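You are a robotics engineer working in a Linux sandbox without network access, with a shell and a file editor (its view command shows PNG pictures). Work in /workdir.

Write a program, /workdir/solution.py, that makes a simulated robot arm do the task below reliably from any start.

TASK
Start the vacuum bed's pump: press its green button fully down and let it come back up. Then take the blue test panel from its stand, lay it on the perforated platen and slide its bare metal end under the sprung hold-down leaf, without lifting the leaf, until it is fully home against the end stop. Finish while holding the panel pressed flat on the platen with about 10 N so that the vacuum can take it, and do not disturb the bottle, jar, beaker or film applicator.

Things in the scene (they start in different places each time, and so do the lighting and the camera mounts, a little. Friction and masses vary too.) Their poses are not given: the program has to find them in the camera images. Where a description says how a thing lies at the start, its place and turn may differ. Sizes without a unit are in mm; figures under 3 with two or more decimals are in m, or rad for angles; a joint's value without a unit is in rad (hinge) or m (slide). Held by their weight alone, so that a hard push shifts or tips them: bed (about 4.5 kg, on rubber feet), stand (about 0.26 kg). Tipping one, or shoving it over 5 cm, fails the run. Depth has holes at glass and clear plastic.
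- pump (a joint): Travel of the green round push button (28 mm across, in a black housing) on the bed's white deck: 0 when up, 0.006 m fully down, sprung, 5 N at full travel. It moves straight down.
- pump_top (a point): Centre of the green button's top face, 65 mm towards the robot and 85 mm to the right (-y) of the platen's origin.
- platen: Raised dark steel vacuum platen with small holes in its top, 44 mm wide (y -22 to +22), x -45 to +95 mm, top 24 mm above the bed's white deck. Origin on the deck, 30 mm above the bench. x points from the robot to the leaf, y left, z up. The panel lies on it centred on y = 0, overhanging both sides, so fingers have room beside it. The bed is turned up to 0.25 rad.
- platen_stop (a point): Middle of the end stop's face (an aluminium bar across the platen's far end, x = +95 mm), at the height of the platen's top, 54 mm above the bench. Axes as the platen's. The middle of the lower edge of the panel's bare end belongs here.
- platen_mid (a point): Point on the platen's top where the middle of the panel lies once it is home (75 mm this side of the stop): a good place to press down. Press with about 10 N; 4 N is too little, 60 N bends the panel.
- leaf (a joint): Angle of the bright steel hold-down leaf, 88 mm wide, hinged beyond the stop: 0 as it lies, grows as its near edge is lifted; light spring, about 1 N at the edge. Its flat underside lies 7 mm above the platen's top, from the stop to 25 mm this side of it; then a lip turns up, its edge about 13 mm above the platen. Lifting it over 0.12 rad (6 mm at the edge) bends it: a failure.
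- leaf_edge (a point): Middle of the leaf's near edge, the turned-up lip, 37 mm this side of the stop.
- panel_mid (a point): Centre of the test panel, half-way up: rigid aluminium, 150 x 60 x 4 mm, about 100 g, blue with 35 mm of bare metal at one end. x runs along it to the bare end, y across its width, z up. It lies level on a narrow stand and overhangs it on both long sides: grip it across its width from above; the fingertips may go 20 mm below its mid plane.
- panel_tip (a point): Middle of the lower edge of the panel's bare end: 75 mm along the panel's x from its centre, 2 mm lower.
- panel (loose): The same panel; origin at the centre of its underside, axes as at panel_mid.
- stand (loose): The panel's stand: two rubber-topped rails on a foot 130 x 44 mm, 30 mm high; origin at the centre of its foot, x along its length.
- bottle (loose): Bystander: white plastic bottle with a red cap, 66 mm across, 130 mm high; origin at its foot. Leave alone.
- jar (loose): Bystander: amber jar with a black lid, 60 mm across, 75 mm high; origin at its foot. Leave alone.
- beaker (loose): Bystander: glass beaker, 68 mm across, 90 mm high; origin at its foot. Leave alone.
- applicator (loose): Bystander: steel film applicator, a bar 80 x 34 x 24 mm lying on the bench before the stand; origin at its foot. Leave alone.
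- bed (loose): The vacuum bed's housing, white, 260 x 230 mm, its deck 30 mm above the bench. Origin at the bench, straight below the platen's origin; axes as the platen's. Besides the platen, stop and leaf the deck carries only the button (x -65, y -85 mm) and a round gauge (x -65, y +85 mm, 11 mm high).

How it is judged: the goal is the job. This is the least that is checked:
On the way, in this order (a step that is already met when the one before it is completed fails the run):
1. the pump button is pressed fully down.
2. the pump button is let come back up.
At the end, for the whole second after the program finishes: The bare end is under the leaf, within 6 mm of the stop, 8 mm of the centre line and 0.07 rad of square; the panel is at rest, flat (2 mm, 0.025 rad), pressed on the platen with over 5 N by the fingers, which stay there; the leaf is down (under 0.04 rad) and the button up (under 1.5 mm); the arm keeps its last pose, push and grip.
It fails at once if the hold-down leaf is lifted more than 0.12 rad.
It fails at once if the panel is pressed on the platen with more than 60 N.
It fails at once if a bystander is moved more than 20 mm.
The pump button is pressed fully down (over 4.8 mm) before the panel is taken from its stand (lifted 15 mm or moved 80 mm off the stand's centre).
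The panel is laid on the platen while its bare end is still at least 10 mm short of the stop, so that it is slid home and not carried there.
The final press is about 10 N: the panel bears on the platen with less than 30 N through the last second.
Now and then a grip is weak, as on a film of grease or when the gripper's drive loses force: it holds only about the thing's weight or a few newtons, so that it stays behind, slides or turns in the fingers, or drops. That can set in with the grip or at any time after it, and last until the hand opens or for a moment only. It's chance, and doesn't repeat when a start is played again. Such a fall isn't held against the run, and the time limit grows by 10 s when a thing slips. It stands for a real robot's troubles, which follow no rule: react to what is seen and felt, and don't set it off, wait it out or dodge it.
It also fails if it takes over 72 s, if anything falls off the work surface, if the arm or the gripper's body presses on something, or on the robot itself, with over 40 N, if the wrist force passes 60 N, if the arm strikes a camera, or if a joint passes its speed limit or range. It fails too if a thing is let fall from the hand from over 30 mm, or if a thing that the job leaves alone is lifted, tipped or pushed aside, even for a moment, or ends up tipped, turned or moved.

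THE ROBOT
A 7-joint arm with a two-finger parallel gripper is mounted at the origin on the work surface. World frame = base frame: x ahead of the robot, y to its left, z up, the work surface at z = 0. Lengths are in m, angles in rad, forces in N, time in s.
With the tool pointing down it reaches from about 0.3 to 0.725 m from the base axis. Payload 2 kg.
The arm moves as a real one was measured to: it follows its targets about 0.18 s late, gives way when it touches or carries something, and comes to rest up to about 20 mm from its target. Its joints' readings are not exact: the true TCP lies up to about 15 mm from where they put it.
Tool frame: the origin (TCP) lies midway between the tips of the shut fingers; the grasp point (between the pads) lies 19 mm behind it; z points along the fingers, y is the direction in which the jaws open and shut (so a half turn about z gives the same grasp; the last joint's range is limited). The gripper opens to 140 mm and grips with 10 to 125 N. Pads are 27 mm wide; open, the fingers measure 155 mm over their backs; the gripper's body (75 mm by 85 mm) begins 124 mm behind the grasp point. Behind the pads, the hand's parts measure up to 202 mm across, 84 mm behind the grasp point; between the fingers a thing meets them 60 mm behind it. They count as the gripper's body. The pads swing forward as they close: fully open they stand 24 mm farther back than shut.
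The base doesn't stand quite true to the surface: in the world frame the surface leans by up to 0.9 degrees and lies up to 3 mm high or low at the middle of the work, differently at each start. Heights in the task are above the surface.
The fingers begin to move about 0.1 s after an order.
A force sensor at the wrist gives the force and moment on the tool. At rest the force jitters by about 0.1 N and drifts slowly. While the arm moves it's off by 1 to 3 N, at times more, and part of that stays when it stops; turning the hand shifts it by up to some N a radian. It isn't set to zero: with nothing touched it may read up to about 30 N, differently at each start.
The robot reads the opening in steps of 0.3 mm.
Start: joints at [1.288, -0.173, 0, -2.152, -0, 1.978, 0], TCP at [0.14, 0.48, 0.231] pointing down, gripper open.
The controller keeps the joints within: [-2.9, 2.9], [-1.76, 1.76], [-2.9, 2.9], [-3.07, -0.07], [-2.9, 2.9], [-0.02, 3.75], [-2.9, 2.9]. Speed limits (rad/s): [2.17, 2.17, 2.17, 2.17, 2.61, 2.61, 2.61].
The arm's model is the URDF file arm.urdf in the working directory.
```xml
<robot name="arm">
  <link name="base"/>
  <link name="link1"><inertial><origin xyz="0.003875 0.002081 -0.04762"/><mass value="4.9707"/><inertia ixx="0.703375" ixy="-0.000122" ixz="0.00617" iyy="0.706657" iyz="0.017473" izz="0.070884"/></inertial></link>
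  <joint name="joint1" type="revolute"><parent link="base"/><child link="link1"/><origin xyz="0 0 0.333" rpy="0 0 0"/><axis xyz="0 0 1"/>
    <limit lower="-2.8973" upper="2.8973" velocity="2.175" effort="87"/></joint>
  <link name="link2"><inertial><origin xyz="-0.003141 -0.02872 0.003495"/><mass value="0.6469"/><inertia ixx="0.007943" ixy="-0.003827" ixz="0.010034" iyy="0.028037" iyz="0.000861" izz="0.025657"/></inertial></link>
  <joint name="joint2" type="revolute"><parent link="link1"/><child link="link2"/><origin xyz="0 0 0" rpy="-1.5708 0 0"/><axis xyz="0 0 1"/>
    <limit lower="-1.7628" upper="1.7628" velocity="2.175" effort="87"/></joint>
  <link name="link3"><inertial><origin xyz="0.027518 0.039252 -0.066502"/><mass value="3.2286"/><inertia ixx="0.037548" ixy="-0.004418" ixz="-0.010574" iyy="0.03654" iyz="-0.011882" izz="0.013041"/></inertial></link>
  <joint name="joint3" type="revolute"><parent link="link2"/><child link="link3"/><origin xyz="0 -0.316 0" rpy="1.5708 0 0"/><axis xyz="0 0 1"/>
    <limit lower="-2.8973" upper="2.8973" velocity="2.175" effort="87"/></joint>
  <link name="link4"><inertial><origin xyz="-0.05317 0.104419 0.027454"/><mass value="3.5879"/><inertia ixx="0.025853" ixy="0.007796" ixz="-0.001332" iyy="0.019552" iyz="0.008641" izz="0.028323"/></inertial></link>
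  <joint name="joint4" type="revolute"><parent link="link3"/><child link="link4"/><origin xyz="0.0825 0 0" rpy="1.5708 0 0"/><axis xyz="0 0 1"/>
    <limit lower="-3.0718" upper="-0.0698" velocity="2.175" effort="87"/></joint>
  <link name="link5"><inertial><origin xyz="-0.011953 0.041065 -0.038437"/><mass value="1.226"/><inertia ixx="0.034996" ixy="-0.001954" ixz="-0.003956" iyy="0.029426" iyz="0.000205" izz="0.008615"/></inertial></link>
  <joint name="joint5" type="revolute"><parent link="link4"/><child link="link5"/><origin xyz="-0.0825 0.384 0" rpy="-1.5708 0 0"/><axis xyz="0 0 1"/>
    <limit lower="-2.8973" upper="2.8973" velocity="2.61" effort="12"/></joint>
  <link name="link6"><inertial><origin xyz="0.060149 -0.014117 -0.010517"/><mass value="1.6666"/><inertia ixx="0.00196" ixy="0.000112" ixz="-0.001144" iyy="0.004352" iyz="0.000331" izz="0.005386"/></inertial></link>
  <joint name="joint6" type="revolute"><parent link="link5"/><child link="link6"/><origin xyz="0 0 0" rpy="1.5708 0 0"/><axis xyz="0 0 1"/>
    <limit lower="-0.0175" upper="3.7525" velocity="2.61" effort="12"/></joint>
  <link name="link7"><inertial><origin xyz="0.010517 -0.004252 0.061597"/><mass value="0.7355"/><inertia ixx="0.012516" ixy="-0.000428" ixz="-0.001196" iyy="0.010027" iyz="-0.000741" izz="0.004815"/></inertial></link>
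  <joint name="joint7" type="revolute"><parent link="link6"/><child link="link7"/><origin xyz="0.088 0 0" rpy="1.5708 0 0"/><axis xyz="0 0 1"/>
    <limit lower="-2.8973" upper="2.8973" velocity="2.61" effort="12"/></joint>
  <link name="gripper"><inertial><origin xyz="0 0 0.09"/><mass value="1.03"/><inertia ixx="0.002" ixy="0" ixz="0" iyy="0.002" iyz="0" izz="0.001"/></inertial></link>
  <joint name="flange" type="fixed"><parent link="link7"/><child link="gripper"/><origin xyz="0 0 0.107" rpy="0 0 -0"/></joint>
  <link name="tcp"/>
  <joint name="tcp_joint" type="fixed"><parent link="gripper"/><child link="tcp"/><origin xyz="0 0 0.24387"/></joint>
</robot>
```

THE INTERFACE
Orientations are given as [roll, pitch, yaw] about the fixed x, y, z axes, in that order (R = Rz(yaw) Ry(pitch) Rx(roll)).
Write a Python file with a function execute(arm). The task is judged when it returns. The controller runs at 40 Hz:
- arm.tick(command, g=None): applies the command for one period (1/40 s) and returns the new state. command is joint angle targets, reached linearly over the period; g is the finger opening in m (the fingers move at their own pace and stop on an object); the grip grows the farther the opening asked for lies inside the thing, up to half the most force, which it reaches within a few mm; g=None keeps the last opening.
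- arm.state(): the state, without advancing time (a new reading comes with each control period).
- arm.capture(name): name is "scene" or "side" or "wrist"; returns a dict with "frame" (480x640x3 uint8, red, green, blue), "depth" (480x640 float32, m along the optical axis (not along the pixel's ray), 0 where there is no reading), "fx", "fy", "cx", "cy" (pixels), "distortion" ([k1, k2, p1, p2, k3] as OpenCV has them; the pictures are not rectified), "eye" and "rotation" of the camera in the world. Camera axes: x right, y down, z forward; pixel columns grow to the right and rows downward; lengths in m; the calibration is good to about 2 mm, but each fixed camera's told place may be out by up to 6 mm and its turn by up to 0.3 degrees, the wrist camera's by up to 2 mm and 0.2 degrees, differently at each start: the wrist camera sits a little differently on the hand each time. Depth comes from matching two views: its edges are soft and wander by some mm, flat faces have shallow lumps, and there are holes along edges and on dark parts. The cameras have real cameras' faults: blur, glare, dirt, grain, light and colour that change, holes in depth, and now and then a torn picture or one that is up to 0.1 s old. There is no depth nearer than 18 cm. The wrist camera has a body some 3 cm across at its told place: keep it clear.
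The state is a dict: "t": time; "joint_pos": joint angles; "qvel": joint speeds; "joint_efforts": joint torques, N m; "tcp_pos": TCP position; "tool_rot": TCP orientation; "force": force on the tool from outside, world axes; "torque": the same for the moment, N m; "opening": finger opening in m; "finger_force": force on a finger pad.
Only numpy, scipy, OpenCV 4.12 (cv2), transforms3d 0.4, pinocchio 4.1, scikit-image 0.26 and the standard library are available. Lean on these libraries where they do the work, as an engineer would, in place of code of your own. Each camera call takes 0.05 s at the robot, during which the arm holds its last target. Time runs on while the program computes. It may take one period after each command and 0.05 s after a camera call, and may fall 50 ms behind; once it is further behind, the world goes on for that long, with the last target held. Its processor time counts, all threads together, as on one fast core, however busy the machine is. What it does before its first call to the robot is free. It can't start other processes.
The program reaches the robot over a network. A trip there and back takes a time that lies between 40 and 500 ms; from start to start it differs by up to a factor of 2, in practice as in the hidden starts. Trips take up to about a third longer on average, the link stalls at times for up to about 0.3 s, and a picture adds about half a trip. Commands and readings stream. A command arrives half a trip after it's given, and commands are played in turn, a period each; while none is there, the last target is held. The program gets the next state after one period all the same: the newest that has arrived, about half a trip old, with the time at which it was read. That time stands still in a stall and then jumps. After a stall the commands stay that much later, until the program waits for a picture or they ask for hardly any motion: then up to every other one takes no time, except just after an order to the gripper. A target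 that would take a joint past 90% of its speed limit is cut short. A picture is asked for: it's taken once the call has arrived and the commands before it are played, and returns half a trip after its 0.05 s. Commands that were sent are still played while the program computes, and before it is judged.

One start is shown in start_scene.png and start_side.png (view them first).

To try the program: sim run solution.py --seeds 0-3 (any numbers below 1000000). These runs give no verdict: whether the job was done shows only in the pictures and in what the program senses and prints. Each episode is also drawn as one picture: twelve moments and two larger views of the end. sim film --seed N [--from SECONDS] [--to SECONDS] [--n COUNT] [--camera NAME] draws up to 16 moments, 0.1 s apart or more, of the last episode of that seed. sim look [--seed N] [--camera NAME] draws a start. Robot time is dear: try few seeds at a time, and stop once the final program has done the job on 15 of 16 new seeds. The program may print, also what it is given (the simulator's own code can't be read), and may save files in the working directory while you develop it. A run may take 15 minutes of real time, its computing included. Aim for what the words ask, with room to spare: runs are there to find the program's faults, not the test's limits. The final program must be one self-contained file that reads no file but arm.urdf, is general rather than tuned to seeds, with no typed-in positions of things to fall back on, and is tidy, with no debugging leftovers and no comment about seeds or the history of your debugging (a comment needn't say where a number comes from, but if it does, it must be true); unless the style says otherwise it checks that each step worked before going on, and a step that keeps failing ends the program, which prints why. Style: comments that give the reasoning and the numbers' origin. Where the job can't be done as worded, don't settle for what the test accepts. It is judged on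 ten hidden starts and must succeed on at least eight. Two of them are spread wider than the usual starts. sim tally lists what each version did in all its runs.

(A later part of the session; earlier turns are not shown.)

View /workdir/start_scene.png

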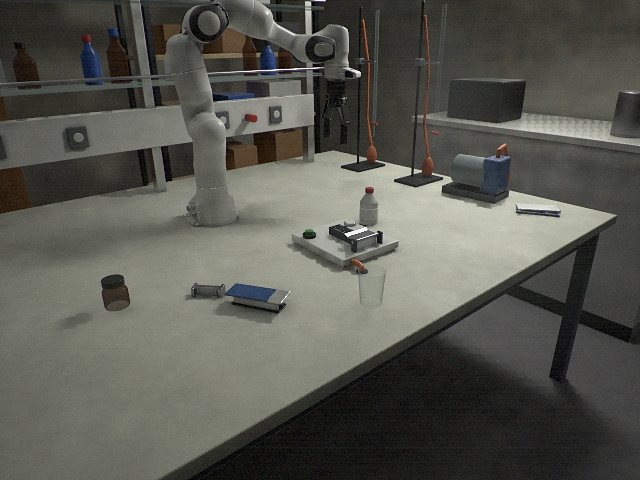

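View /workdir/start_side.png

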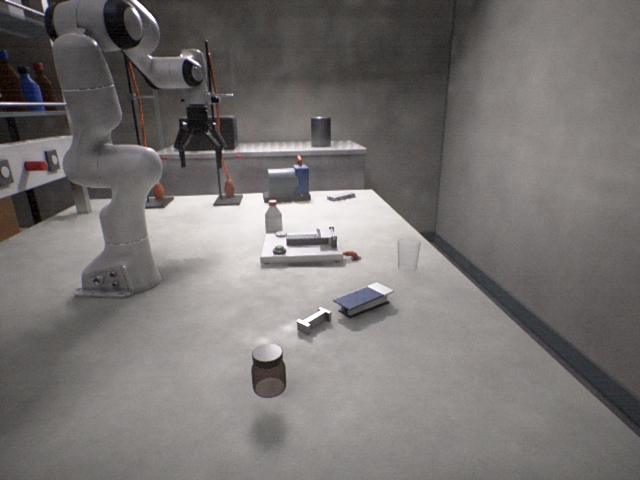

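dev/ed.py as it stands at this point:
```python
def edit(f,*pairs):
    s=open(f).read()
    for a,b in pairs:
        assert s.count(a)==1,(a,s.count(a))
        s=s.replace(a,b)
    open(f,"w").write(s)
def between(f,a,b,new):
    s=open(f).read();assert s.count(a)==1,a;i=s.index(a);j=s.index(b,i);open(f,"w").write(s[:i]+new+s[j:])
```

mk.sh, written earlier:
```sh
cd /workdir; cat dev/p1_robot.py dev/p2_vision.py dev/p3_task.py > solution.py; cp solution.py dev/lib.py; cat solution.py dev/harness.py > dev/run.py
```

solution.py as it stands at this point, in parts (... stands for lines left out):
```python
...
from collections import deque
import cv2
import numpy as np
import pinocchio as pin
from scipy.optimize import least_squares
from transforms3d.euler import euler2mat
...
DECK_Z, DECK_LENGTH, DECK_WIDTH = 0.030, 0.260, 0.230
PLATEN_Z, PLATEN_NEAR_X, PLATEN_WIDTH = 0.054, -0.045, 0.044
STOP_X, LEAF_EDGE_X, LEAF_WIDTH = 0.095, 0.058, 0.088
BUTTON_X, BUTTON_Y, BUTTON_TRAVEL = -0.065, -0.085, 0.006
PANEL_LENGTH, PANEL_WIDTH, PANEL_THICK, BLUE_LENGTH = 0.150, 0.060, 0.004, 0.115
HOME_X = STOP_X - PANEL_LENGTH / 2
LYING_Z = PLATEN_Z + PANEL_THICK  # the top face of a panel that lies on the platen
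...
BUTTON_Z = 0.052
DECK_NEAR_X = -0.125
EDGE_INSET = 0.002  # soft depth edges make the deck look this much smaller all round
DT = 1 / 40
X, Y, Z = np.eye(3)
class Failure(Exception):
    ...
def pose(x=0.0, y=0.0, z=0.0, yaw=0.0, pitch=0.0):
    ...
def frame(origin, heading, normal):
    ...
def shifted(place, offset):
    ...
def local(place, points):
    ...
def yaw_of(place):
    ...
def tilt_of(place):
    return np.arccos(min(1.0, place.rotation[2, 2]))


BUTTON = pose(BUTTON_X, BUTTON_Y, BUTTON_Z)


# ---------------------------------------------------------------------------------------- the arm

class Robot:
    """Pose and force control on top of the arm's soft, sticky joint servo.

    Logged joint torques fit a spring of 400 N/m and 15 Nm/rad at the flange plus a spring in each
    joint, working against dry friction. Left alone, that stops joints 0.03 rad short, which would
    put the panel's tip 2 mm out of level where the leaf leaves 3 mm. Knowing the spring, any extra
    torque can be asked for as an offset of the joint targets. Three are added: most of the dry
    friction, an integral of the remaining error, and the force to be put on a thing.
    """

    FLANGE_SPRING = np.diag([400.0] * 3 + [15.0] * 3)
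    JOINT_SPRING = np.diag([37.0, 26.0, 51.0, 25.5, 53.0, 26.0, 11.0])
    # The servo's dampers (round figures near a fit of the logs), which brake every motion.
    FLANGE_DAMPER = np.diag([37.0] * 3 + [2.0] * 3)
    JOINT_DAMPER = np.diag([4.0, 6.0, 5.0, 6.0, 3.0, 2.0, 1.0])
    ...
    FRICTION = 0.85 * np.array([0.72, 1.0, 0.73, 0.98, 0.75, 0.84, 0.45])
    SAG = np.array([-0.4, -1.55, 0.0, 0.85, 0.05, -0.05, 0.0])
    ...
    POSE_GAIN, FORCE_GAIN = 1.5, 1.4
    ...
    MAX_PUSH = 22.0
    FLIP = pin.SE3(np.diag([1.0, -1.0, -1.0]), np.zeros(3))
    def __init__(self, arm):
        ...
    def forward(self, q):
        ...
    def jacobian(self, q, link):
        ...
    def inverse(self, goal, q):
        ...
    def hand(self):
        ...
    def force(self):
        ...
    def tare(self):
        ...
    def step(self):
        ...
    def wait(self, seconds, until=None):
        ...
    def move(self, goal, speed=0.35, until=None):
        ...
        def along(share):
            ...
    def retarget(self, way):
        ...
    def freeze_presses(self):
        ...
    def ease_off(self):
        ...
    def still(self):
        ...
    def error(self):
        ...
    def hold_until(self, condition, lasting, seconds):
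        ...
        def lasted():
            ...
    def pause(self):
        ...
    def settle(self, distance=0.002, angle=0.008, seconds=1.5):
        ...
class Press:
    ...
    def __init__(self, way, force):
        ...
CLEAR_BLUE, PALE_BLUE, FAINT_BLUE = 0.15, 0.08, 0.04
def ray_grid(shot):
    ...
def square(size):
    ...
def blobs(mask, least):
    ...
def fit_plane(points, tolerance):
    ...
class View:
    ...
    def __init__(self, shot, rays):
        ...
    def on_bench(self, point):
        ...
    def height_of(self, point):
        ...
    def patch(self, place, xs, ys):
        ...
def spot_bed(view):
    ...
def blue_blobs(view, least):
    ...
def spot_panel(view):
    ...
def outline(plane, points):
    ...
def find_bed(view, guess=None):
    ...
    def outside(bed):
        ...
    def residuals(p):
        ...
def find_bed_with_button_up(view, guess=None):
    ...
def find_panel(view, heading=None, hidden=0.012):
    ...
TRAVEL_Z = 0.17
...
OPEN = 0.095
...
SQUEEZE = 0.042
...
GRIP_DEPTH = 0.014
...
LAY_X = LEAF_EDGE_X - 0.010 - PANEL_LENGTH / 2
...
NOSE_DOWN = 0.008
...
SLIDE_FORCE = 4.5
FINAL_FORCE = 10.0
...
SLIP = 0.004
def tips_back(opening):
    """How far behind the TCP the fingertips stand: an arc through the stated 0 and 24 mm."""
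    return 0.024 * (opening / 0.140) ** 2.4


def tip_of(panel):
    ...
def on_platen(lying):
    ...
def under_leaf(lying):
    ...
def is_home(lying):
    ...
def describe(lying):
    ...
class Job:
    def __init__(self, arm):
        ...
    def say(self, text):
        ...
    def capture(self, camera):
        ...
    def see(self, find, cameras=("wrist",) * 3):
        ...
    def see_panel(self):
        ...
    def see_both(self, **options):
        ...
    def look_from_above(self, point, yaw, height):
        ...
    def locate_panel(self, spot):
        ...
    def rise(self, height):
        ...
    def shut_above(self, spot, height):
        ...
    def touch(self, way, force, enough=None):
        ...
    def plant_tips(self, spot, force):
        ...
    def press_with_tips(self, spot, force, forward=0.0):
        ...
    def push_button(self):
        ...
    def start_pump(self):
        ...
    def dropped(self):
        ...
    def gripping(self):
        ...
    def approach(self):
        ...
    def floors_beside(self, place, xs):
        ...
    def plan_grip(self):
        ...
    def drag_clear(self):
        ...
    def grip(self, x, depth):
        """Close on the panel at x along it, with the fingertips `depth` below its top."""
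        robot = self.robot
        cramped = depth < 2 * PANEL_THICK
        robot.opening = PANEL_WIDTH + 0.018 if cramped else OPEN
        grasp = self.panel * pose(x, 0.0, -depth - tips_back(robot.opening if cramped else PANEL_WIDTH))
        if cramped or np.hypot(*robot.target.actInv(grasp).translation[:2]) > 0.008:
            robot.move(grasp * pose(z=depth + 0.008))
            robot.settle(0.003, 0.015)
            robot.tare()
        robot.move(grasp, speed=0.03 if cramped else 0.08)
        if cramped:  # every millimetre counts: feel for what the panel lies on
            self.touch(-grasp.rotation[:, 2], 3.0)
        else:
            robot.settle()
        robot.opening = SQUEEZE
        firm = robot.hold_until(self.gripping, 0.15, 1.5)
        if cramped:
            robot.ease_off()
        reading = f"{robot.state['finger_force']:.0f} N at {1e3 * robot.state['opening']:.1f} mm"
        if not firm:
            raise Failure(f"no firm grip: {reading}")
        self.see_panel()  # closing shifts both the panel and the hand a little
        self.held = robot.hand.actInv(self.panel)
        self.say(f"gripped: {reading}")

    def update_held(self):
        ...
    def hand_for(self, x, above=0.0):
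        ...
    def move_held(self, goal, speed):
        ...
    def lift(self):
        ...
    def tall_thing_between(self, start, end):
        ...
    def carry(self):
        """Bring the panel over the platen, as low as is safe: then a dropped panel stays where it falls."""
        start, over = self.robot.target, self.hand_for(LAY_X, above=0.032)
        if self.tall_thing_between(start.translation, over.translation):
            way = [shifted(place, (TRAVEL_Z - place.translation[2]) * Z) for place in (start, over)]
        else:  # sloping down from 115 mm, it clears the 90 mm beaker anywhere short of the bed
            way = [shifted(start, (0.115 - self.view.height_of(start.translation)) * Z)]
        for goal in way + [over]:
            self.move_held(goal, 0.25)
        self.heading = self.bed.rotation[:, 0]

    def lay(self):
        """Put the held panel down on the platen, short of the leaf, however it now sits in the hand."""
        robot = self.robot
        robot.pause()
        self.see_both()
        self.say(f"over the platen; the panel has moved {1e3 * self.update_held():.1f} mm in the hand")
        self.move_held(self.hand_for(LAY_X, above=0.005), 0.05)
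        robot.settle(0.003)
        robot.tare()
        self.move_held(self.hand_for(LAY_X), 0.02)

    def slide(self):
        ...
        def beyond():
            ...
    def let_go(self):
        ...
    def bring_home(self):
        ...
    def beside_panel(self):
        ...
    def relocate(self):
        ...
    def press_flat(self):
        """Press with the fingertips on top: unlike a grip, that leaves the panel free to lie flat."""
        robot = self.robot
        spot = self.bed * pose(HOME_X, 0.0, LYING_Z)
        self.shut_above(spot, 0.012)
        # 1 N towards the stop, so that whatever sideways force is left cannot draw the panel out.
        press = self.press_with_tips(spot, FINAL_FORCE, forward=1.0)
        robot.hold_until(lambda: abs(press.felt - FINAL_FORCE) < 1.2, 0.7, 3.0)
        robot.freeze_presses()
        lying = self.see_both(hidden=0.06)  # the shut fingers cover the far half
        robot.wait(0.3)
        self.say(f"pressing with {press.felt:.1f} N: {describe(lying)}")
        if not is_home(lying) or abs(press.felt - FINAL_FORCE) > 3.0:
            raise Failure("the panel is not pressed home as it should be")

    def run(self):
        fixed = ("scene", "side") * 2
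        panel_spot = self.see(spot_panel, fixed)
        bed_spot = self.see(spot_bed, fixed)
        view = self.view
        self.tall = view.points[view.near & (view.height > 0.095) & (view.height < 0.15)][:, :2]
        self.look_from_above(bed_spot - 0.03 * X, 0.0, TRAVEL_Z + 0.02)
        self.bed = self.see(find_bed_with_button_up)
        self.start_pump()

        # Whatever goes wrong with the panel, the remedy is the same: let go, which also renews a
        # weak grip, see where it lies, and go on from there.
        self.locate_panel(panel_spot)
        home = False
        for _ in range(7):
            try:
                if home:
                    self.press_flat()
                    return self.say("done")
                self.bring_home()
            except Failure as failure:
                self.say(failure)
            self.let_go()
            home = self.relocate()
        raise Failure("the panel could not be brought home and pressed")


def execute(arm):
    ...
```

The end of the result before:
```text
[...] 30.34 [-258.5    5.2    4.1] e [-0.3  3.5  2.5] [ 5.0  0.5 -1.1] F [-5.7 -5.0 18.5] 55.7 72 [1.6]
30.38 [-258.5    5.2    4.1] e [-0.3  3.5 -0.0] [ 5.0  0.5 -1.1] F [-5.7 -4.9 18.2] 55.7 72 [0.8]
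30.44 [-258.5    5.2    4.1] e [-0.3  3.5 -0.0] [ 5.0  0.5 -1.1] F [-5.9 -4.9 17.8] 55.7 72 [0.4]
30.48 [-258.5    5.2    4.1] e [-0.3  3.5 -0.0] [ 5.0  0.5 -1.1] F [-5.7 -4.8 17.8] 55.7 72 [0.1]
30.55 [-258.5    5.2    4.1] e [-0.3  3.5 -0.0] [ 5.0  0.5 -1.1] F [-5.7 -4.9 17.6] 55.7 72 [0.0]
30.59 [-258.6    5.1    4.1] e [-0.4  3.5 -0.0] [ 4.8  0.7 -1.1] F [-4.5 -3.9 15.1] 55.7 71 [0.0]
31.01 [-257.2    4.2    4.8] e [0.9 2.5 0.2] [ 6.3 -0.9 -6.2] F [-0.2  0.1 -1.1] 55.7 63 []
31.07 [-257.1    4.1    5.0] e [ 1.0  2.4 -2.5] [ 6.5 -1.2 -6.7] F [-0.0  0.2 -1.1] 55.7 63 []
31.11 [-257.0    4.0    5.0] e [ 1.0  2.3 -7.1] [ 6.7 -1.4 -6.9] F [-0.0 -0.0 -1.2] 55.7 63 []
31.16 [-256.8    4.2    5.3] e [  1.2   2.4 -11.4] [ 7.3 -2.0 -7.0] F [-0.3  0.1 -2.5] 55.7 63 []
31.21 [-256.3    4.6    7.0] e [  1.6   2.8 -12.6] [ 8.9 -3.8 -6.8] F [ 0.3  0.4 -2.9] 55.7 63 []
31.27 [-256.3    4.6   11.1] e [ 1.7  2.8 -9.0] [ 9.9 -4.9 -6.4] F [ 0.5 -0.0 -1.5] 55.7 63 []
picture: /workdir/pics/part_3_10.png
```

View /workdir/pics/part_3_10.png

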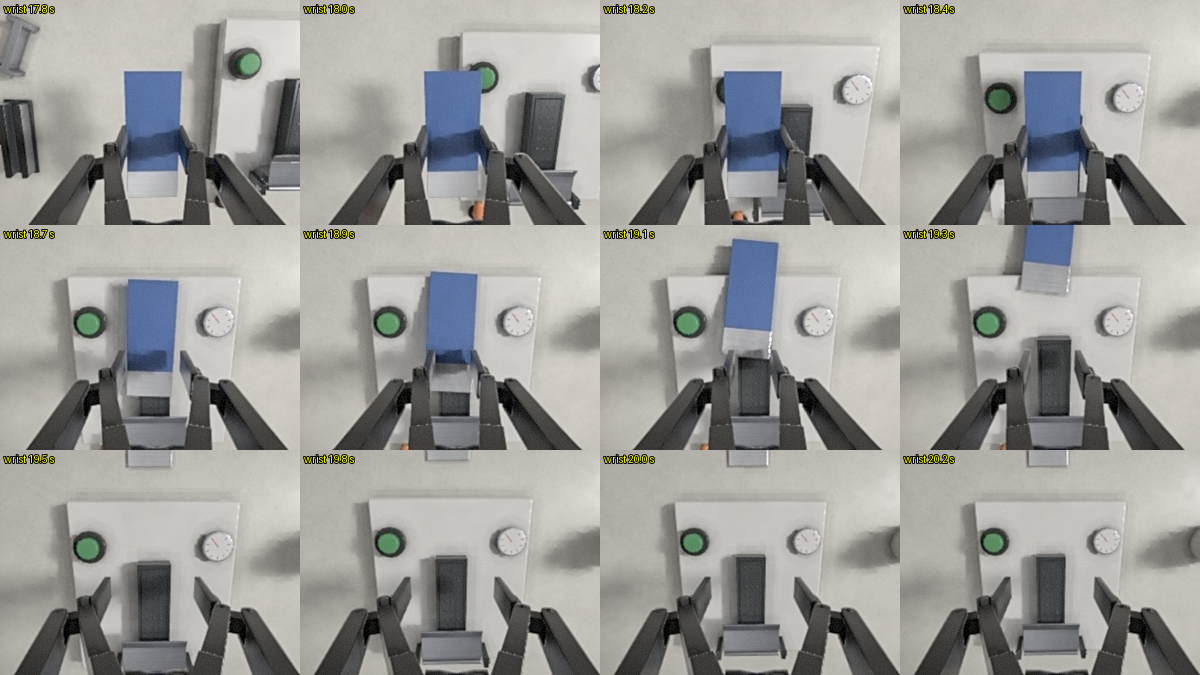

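```bash
cd /workdir; export OPENBLAS_NUM_THREADS=1; python3 - <<'E'
import sys;sys.path.insert(0,"dev")
from ed import *
f="dev/p3_task.py"
edit(f,("an arc through the stated 0 and 24 mm.","the pads' arc, as a power law up to the stated 24 mm."),
('''        robot.opening = SQUEEZE
''','''        # Closing swings the tips forward; done gradually, the arm has time to give way.
        for robot.opening in np.linspace(robot.opening, SQUEEZE, 24 if cramped else 10):
            robot.step()
'''.replace("for robot.opening in np.linspace(robot.opening, SQUEEZE, 24 if cramped else 10):\n","for opening in np.linspace(robot.opening, SQUEEZE, 24 if cramped else 10):\n            robot.opening = opening\n")),
('''        for goal in way + [over]:
''','''        # No stop until 10 mm above the platen: dropped from 30 mm, the panel tips off its near end.
        for goal in way + [over, self.hand_for(LAY_X, above=0.010)]:
'''),
("        self.move_held(self.hand_for(LAY_X, above=0.005), 0.05)","        self.move_held(self.hand_for(LAY_X, above=0.005), 0.03)"),
("as low as is safe: then a dropped panel stays where it falls.","as low as is safe, so that a fall would be short."),
)
between(f,"        lying = self.see_both(hidden=0.06)","    def run(self)",'''        robot.wait(0.4)
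        self.say(f"pressing with {press.felt:.1f} N")
        if abs(press.felt - FINAL_FORCE) > 3.0:
            raise Failure("the press does not hold its force")
        try:
            lying = self.see_both(hidden=0.06)  # the shut fingers cover the far half
        except Failure as failure:  # it was home a moment ago, so this is no reason to start again
            return self.say(f"the last look shows nothing: {failure}")
        self.say(f"pressed: {describe(lying)}")
        if not is_home(lying):
            raise Failure("the press has shifted the panel")

''')
edit("dev/p1_robot.py",("# The servo's dampers (round figures near a fit of the logs), which brake every motion.","# The servo's dampers, which brake every motion: round figures, near a fit where the logs allow one."),
("Logged joint torques fit a spring of 400","Logged joint torques fit a spring of about 400"),
('''torque can be asked for as an offset of the joint targets. Three are added: most of the dry
    friction, an integral of the remaining error, and the force to be put on a thing.''','''torque can be asked for as an offset of the joint targets. Added are: most of what the motion
    and the friction take, an integral of the remaining error, and the force to be put on a thing.'''))
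E
sh dev/mk.sh; awk 'length>120' solution.py; wc -l solution.py; sed -n 1,300p solution.py
```

```text
1001 solution.py
"""Start the vacuum bed's pump, slide the test panel home under the leaf and press it flat.

The joint readings misplace the hand by up to 15 mm and tilt it by a degree or two, and the error
changes from place to place. So the fixed cameras only say roughly where to look, and every action
is aimed with a wrist picture taken right beside it, where that error cancels.

All poses are pinocchio SE3 with z up. The "hand" pose is the TCP turned half round about its x, so
a hand that holds the panel squarely has the panel's own axes. Units are m, rad, N and s.
"""
from collections import deque

import cv2
import numpy as np
import pinocchio as pin
from scipy.optimize import least_squares
from transforms3d.euler import euler2mat

# Sizes from the task's description; places on the bed are in the platen's axes, from the bench.
DECK_Z, DECK_LENGTH, DECK_WIDTH = 0.030, 0.260, 0.230
PLATEN_Z, PLATEN_NEAR_X, PLATEN_WIDTH = 0.054, -0.045, 0.044
STOP_X, LEAF_EDGE_X, LEAF_WIDTH = 0.095, 0.058, 0.088
BUTTON_X, BUTTON_Y, BUTTON_TRAVEL = -0.065, -0.085, 0.006
PANEL_LENGTH, PANEL_WIDTH, PANEL_THICK, BLUE_LENGTH = 0.150, 0.060, 0.004, 0.115
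HOME_X = STOP_X - PANEL_LENGTH / 2
LYING_Z = PLATEN_Z + PANEL_THICK  # the top face of a panel that lies on the platen
# Not in the description: measured in the wrist camera's depth.
BUTTON_Z = 0.052
DECK_NEAR_X = -0.125
EDGE_INSET = 0.002  # soft depth edges make the deck look this much smaller all round

DT = 1 / 40
X, Y, Z = np.eye(3)


class Failure(Exception):
    """A step did not work; the text says why."""


def pose(x=0.0, y=0.0, z=0.0, yaw=0.0, pitch=0.0):
    return pin.SE3(euler2mat(0.0, pitch, yaw), np.array([x, y, z], float))


def frame(origin, heading, normal):
    """The pose whose z is the normal and whose x is as near the heading as that allows."""
    side = np.cross(normal, heading)
    side /= np.linalg.norm(side)
    return pin.SE3(np.column_stack([np.cross(side, normal), side, normal]), np.array(origin, float))


def shifted(place, offset):
    return pin.SE3(place.rotation, place.translation + offset)


def local(place, points):
    return (points - place.translation) @ place.rotation


def yaw_of(place):
    return np.arctan2(place.rotation[1, 0], place.rotation[0, 0])


def tilt_of(place):
    return np.arccos(min(1.0, place.rotation[2, 2]))


BUTTON = pose(BUTTON_X, BUTTON_Y, BUTTON_Z)


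# ---------------------------------------------------------------------------------------- the arm

class Robot:
    """Pose and force control on top of the arm's soft, sticky joint servo.

    Logged joint torques fit a spring of about 400 N/m and 15 Nm/rad at the flange plus a spring in each
    joint, working against dry friction. Left alone, that stops joints 0.03 rad short, which would
    put the panel's tip 2 mm out of level where the leaf leaves 3 mm. Knowing the spring, any extra
    torque can be asked for as an offset of the joint targets. Added are: most of what the motion
    and the friction take, an integral of the remaining error, and the force to be put on a thing.
    """

    FLANGE_SPRING = np.diag([400.0] * 3 + [15.0] * 3)
    JOINT_SPRING = np.diag([37.0, 26.0, 51.0, 25.5, 53.0, 26.0, 11.0])
    # The servo's dampers, which brake every motion: round figures, near a fit where the logs allow one.
    FLANGE_DAMPER = np.diag([37.0] * 3 + [2.0] * 3)
    JOINT_DAMPER = np.diag([4.0, 6.0, 5.0, 6.0, 3.0, 2.0, 1.0])
    # Dry friction and a constant sag, in Nm, fitted to the same logs. Only 85 % of the friction is
    # made up for, so that this term alone cannot drive a joint past its target.
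    FRICTION = 0.85 * np.array([0.72, 1.0, 0.73, 0.98, 0.75, 0.84, 0.45])
    SAG = np.array([-0.4, -1.55, 0.0, 0.85, 0.05, -0.05, 0.0])
    # Integral gains (1/s), about 0.5 over the loop's delay: 0.18 s in the arm plus the network.
    POSE_GAIN, FORCE_GAIN = 1.5, 1.4
    # The most force ever asked for: well under the 30 N the panel may bear at the end.
    MAX_PUSH = 22.0
    FLIP = pin.SE3(np.diag([1.0, -1.0, -1.0]), np.zeros(3))

    def __init__(self, arm):
        self.arm = arm
        self.model = pin.buildModelFromUrdf("arm.urdf")
        self.data = self.model.createData()
        self.tcp, self.flange = self.model.getFrameId("tcp"), self.model.getFrameId("gripper")
        self.state = arm.state()
        self.q = np.array(self.state["joint_pos"], float)
        self.target = self.forward(self.q)
        self.recent = deque([self.q] * 32, maxlen=32)
        self.stalled = 0.0
        self.forces = deque([np.array(self.state["force"])], maxlen=4)
        self.zero = self.forces[0]
        self.direction = np.zeros(7)
        self.integral = np.zeros(7)
        self.presses = []
        self.opening = None

    def forward(self, q):
        pin.framesForwardKinematics(self.model, self.data, np.asarray(q, float))
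        return self.data.oMf[self.tcp] * self.FLIP

    def jacobian(self, q, link):
        return pin.computeFrameJacobian(self.model, self.data, q, link, pin.LOCAL_WORLD_ALIGNED)

    def inverse(self, goal, q):
        """Newton's method with joint 3 kept as it starts, which keeps the elbow up."""
        free = [0, 1, 3, 4, 5, 6]
        q = q.copy()
        for _ in range(20):
            now = self.forward(q)
            error = np.r_[goal.translation - now.translation, pin.log3(goal.rotation @ now.rotation.T)]
            if np.abs(error).max() < 1e-7:
                return q
            q[free] += np.linalg.lstsq(self.jacobian(q, self.tcp)[:, free], error, rcond=1e-3)[0]
        raise Failure(f"the arm cannot reach {goal.translation.round(3)}")

    @property
    def hand(self):
        return self.forward(self.state["joint_pos"])

    @property
    def force(self):
        """Force on the tool since the last tare, averaged over 0.1 s."""
        return np.mean(self.forces, axis=0) - self.zero

    def tare(self):
        """Call at rest just before a touch: the sensor's zero shifts with every larger move."""
        self.zero = np.mean(self.forces, axis=0)

    def step(self):
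        """One period towards self.target and self.presses; returns whether a new reading came."""
        self.q = self.inverse(self.target, self.q)
        self.recent.append(self.q)
        at_tcp, at_flange = self.jacobian(self.q, self.tcp), self.jacobian(self.q, self.flange)
        spring = at_flange.T @ self.FLANGE_SPRING @ at_flange + self.JOINT_SPRING

        # Along a direction in which the hand presses, the thing sets the position, not the servo.
        errors = np.array(self.recent) - self.state["joint_pos"]
        push = np.zeros(3)
        for press in self.presses:
            errors -= np.outer(errors @ (press.way @ at_tcp[:3]), np.linalg.pinv(at_tcp)[:, :3] @ press.way)
            push = push + press.asked * press.way
        ahead = errors[-1]
        self.direction += np.where(np.abs(ahead) > 0.002, 0.35 * (np.sign(ahead) - self.direction), 0.0)
        speed = (self.q - self.recent[-2]) / DT
        acceleration = np.clip((self.q - 2 * self.recent[-2] + self.recent[-3]) / DT**2, -4.0, 4.0)
        damper = at_flange.T @ self.FLANGE_DAMPER @ at_flange + self.JOINT_DAMPER
        motion = 0.9 * (damper @ speed + pin.crba(self.model, self.data, self.q) @ acceleration)
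        torque = motion + self.SAG + self.FRICTION * self.direction + self.integral + at_tcp[:3].T @ push
        command = self.q + np.linalg.solve(spring, torque)

        before = self.state["t"]
        self.state = self.arm.tick(command, self.opening)
        if self.state["t"] == before:  # the link has stalled, which also leaves the commands later
            self.stalled = min(self.stalled + 1.0, 16.0)
            return False
        self.stalled = max(self.stalled - 0.25, 0.0)
        self.forces.append(np.array(self.state["force"]))
        # The arm is about 0.25 s behind its target. Being late is no error, so compare with the
        # nearest target that is 0.12 to 0.4 s old, or older after a stall.
        oldest = -16 - int(self.stalled)
        late = errors[oldest:-5]
        error = late[np.argmin(np.linalg.norm(late, axis=1))]
        if np.abs(self.recent[-1] - self.recent[oldest]).max() < 0.06:
            error = error / max(1.0, np.abs(error).max() / 0.015)
            self.integral = np.clip(self.integral + self.POSE_GAIN * DT * spring @ error, -2.0, 2.0)
        else:  # what was learnt is mostly leftover friction, which a larger move makes stale
            self.integral *= 0.9
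        for press in self.presses:
            press.felt = -self.force @ press.way
            if press.force is not None:
                change = self.FORCE_GAIN * DT * (press.force - press.felt)
                press.asked = np.clip(press.asked + change, -5.0, self.MAX_PUSH)
        return True

    def wait(self, seconds, until=None):
        """Keep servoing for a time, stalls not counted; returns True early if until() comes true."""
        while seconds > 0:
            if self.step():
                seconds -= DT
                if until and until():
                    return True
        return False

    def move(self, goal, speed=0.35, until=None):
        """Straight minimum-jerk move at the given mean speed; returns True if until() cut it short."""
        start = self.target
        shift = goal.translation - start.translation
        turn = pin.log3(start.rotation.T @ goal.rotation)
        length = np.linalg.norm(shift)

        def along(share):
            return pin.SE3(start.rotation @ pin.exp3(share * turn), start.translation + share * shift)

        # Walking the path first shows that it can be reached, and how fast the joints must turn.
        path = [self.q]
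        for share in np.linspace(0.1, 1.0, 10):
            path.append(self.inverse(along(share), path[-1]))
        if min((path - self.model.lowerPositionLimit).min(), (self.model.upperPositionLimit - path).min()) < 0.04:
            raise Failure(f"the way to {goal.translation.round(3)} leads past a joint's range")
        sweep = 10 * np.abs(np.diff(path, axis=0)).max()
        # Minimum jerk peaks at 1.9 times the mean, so 0.6 rad/s uses half the speed limit. The
        # square root keeps the acceleration of short moves under 1.2 m/s^2.
        seconds = max(length / speed, sweep / 0.6, 2.2 * np.sqrt(length), 0.2)
        for u in np.linspace(0.0, 1.0, int(seconds / DT) + 1)[1:]:
            self.target = along(u**3 * (10 - 15 * u + 6 * u**2))
            self.step()
            if until and until():
                return True
        return False

    def retarget(self, way):
        """Along one direction, make the place where the hand is now its target, without a jerk."""
        self.target = shifted(self.target, way * (way @ (self.hand.translation - self.target.translation)))
        self.q = self.inverse(self.target, self.q)
        self.recent.extend([self.q] * self.recent.maxlen)

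    def freeze_presses(self):
        for press in self.presses:
            press.force = None

    def ease_off(self):
        """End all pressing over 0.25 s, and stay where it has brought the hand."""
        self.freeze_presses()
        for press in self.presses:
            self.retarget(press.way)
        for share in np.linspace(0.9, 0.0, 10) if self.presses else ():
            for press in self.presses:
                press.asked *= share
            self.step()
        self.presses = []

    def still(self):
        return np.abs(self.state["qvel"]).max() < 0.02

    def error(self):
        """Distance and angle from the target, leaving out the directions of pressing."""
        hand = self.hand
        shift = self.target.translation - hand.translation
        for press in self.presses:
            shift = shift - press.way * (shift @ press.way)
        return np.linalg.norm(shift), np.linalg.norm(pin.log3(hand.rotation.T @ self.target.rotation))

    def hold_until(self, condition, lasting, seconds):
        """Wait at most `seconds` for condition() to stay true for `lasting`; returns whether it did."""
        results = deque([False], maxlen=round(lasting / DT))

        def lasted():
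            results.append(condition())
            return all(results)
        return self.wait(seconds, lasted)

    def pause(self):
        """Come to rest, not necessarily at the target."""
        self.wait(0.25)
        self.hold_until(self.still, 0.1, 1.0)

    def settle(self, distance=0.002, angle=0.008, seconds=1.5):
        """Give the servo time to get this near. Whether the step worked is checked afterwards."""
        self.wait(0.2)
        self.hold_until(lambda: np.all(np.less(self.error(), (distance, angle))) and self.still(), 0.15, seconds)


class Press:
    """A force to keep up along the unit vector `way`. With force None, `asked` is just held."""

    def __init__(self, way, force):
        self.way, self.force = way, force
        self.asked = self.felt = 0.0


# ----------------------------------------------------------------------------------------- seeing

# The paint's blueness (see View) measures about 0.33, and 0.1 behind a smudge; steel reaches 0.06.
CLEAR_BLUE, PALE_BLUE, FAINT_BLUE = 0.15, 0.08, 0.04


def ray_grid(shot):
    """Each pixel's undistorted ray, scaled to a depth of 1."""
    rows, columns = shot["depth"].shape
    pixels = np.dstack(np.meshgrid(np.arange(columns), np.arange(rows))).astype(np.float32)
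    matrix = np.array([[shot["fx"], 0, shot["cx"]], [0, shot["fy"], shot["cy"]], [0, 0, 1]])
    rays = cv2.undistortPoints(pixels.reshape(-1, 1, 2), matrix, np.asarray(shot["distortion"], float))
    return np.dstack([rays.reshape(rows, columns, 2), np.ones((rows, columns), np.float32)])
```

```bash
cd /workdir; python3 - <<'E'
import sys;sys.path.insert(0,"dev")
from ed import *
edit("dev/p1_robot.py",
('''        ahead = errors[-1]
''','''        # Friction is made up for in the way each joint has yet to go; within 2 mrad the way is kept,
        # and it changes over a few periods, so that it does not chatter.
        ahead = errors[-1]
'''),
('''        acceleration = np.clip(''','''        # The clip takes out the spike of a move that was cut short.
        acceleration = np.clip('''),
('''            error = error / max(1.0, np.abs(error).max() / 0.015)
''','''            error = error / max(1.0, np.abs(error).max() / 0.015)  # bounded against wind-up
'''),
('''        for share in np.linspace(0.9, 0.0, 10) if self.presses else ():
''','''        for share in np.linspace(0.9, 0.0, 10):
'''),
('''        self.freeze_presses()
        for press''','''        if not self.presses:
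            return
        self.freeze_presses()
        for press'''),
('''    Logged joint torques fit a spring of about 400 N/m and 15 Nm/rad at the flange plus a spring in each
    joint, working against dry friction. Left alone, that stops joints 0.03 rad short, which would
''','''    Logged joint torques fit a spring of about 400 N/m and 15 Nm/rad at the flange plus one in each
    joint, working against dry friction. Left alone, that stops joints 0.03 rad short, which would
'''))
E
sh dev/mk.sh; sim run solution.py --seeds 100-103
```

```text
seed 100: ran (32.54 s, 0.06 s of it while the program computed)
  peaks (forces smoothed over 0.04 s; joint_speed as a share of its limit): {'wrist_N': 12.78, 'joint_speed': 0.5}
  printed:
      6.2 s  button: 11.2 N, 7.1 mm down, 1.9 mm off centre
      7.9 s  pump started, button up again
     14.1 s  gripped: 64 N at 56.5 mm
     19.6 s  over the platen; the panel has moved 0.6 mm in the hand
     21.6 s  laid: tip at x -46.9, y -0.2, z +0.3 mm from the stop, turned -0.001, tilted 0.001 rad
     25.4 s  pushed with 5.0 N, the hand +1.4 mm from home
     27.1 s  let go: tip at x +0.6, y +0.3, z +0.3 mm from the stop, turned -0.010, tilted 0.000 rad
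     31.0 s  pressing with 9.5 N
     31.2 s  pressed: tip at x +0.8, y +0.6, z +0.4 mm from the stop, turned -0.004, tilted 0.001 rad
     31.2 s  done
seed 101: ran (34.18 s, 0.06 s of it while the program computed)
  peaks (forces smoothed over 0.04 s; joint_speed as a share of its limit): {'wrist_N': 12.69, 'joint_speed': 0.52}
  printed:
      9.3 s  button: 10.6 N, 8.7 mm down, 0.9 mm off centre
     11.1 s  pump started, button up again
     16.4 s  gripped: 63 N at 56.5 mm
     20.4 s  over the platen; the panel has moved 0.7 mm in the hand
     22.5 s  laid: tip at x -47.0, y +0.0, z +0.1 mm from the stop, turned -0.005, tilted 0.001 rad
     25.8 s  pushed with 5.1 N, the hand +1.4 mm from home
     27.5 s  let go: tip at x +0.9, y +1.0, z +0.0 mm from the stop, turned +0.002, tilted 0.001 rad
     32.7 s  pressing with 10.0 N
     32.9 s  pressed: tip at x +0.9, y +0.8, z +0.1 mm from the stop, turned +0.001, tilted 0.002 rad
     32.9 s  done
seed 102: ran (31.02 s, 0.07 s of it while the program computed)
  peaks (forces smoothed over 0.04 s; joint_speed as a share of its limit): {'wrist_N': 12.04, 'joint_speed': 0.52}
  printed:
      6.9 s  button: 10.9 N, 5.2 mm down, 1.1 mm off centre
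      8.7 s  pump started, button up again
     14.2 s  gripped: 63 N at 56.8 mm
     18.7 s  over the platen; the panel has moved 0.5 mm in the hand
     20.8 s  laid: tip at x -46.6, y +0.1, z +0.3 mm from the stop, turned +0.002, tilted 0.001 rad
     24.1 s  pushed with 5.0 N, the hand +1.6 mm from home
     25.8 s  let go: tip at x +0.6, y -0.7, z +0.3 mm from the stop, turned +0.002, tilted 0.001 rad
     29.6 s  pressing with 9.9 N
     29.7 s  pressed: tip at x +1.1, y -0.4, z +0.3 mm from the stop, turned -0.000, tilted 0.001 rad
     29.7 s  done
seed 103: ran (34.79 s, 0.07 s of it while the program computed)
  peaks (forces smoothed over 0.04 s; joint_speed as a share of its limit): {'wrist_N': 11.62, 'joint_speed': 0.53}
  printed:
     10.2 s  button: 10.6 N, 6.9 mm down, 1.7 mm off centre
     12.0 s  pump started, button up again
     17.4 s  gripped: 63 N at 56.5 mm
     22.1 s  over the platen; the panel has moved 0.7 mm in the hand
     24.2 s  laid: tip at x -48.5, y -0.1, z +0.3 mm from the stop, turned -0.008, tilted 0.001 rad
     27.6 s  pushed with 5.0 N, the hand +0.8 mm from home
     29.2 s  let go: tip at x +0.6, y +1.2, z +0.2 mm from the stop, turned +0.012, tilted 0.001 rad
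     33.3 s  pressing with 9.9 N
     33.5 s  pressed: tip at x +0.7, y +0.4, z +0.4 mm from the stop, turned +0.007, tilted 0.001 rad
     33.5 s  done
seed 100 drawn, picture: /workdir/pics/film_26_100.png
seed 101 drawn, picture: /workdir/pics/film_26_101.png
seed 102 drawn, picture: /workdir/pics/film_26_102.png
seed 103 drawn, picture: /workdir/pics/film_26_103.png
4 run
```

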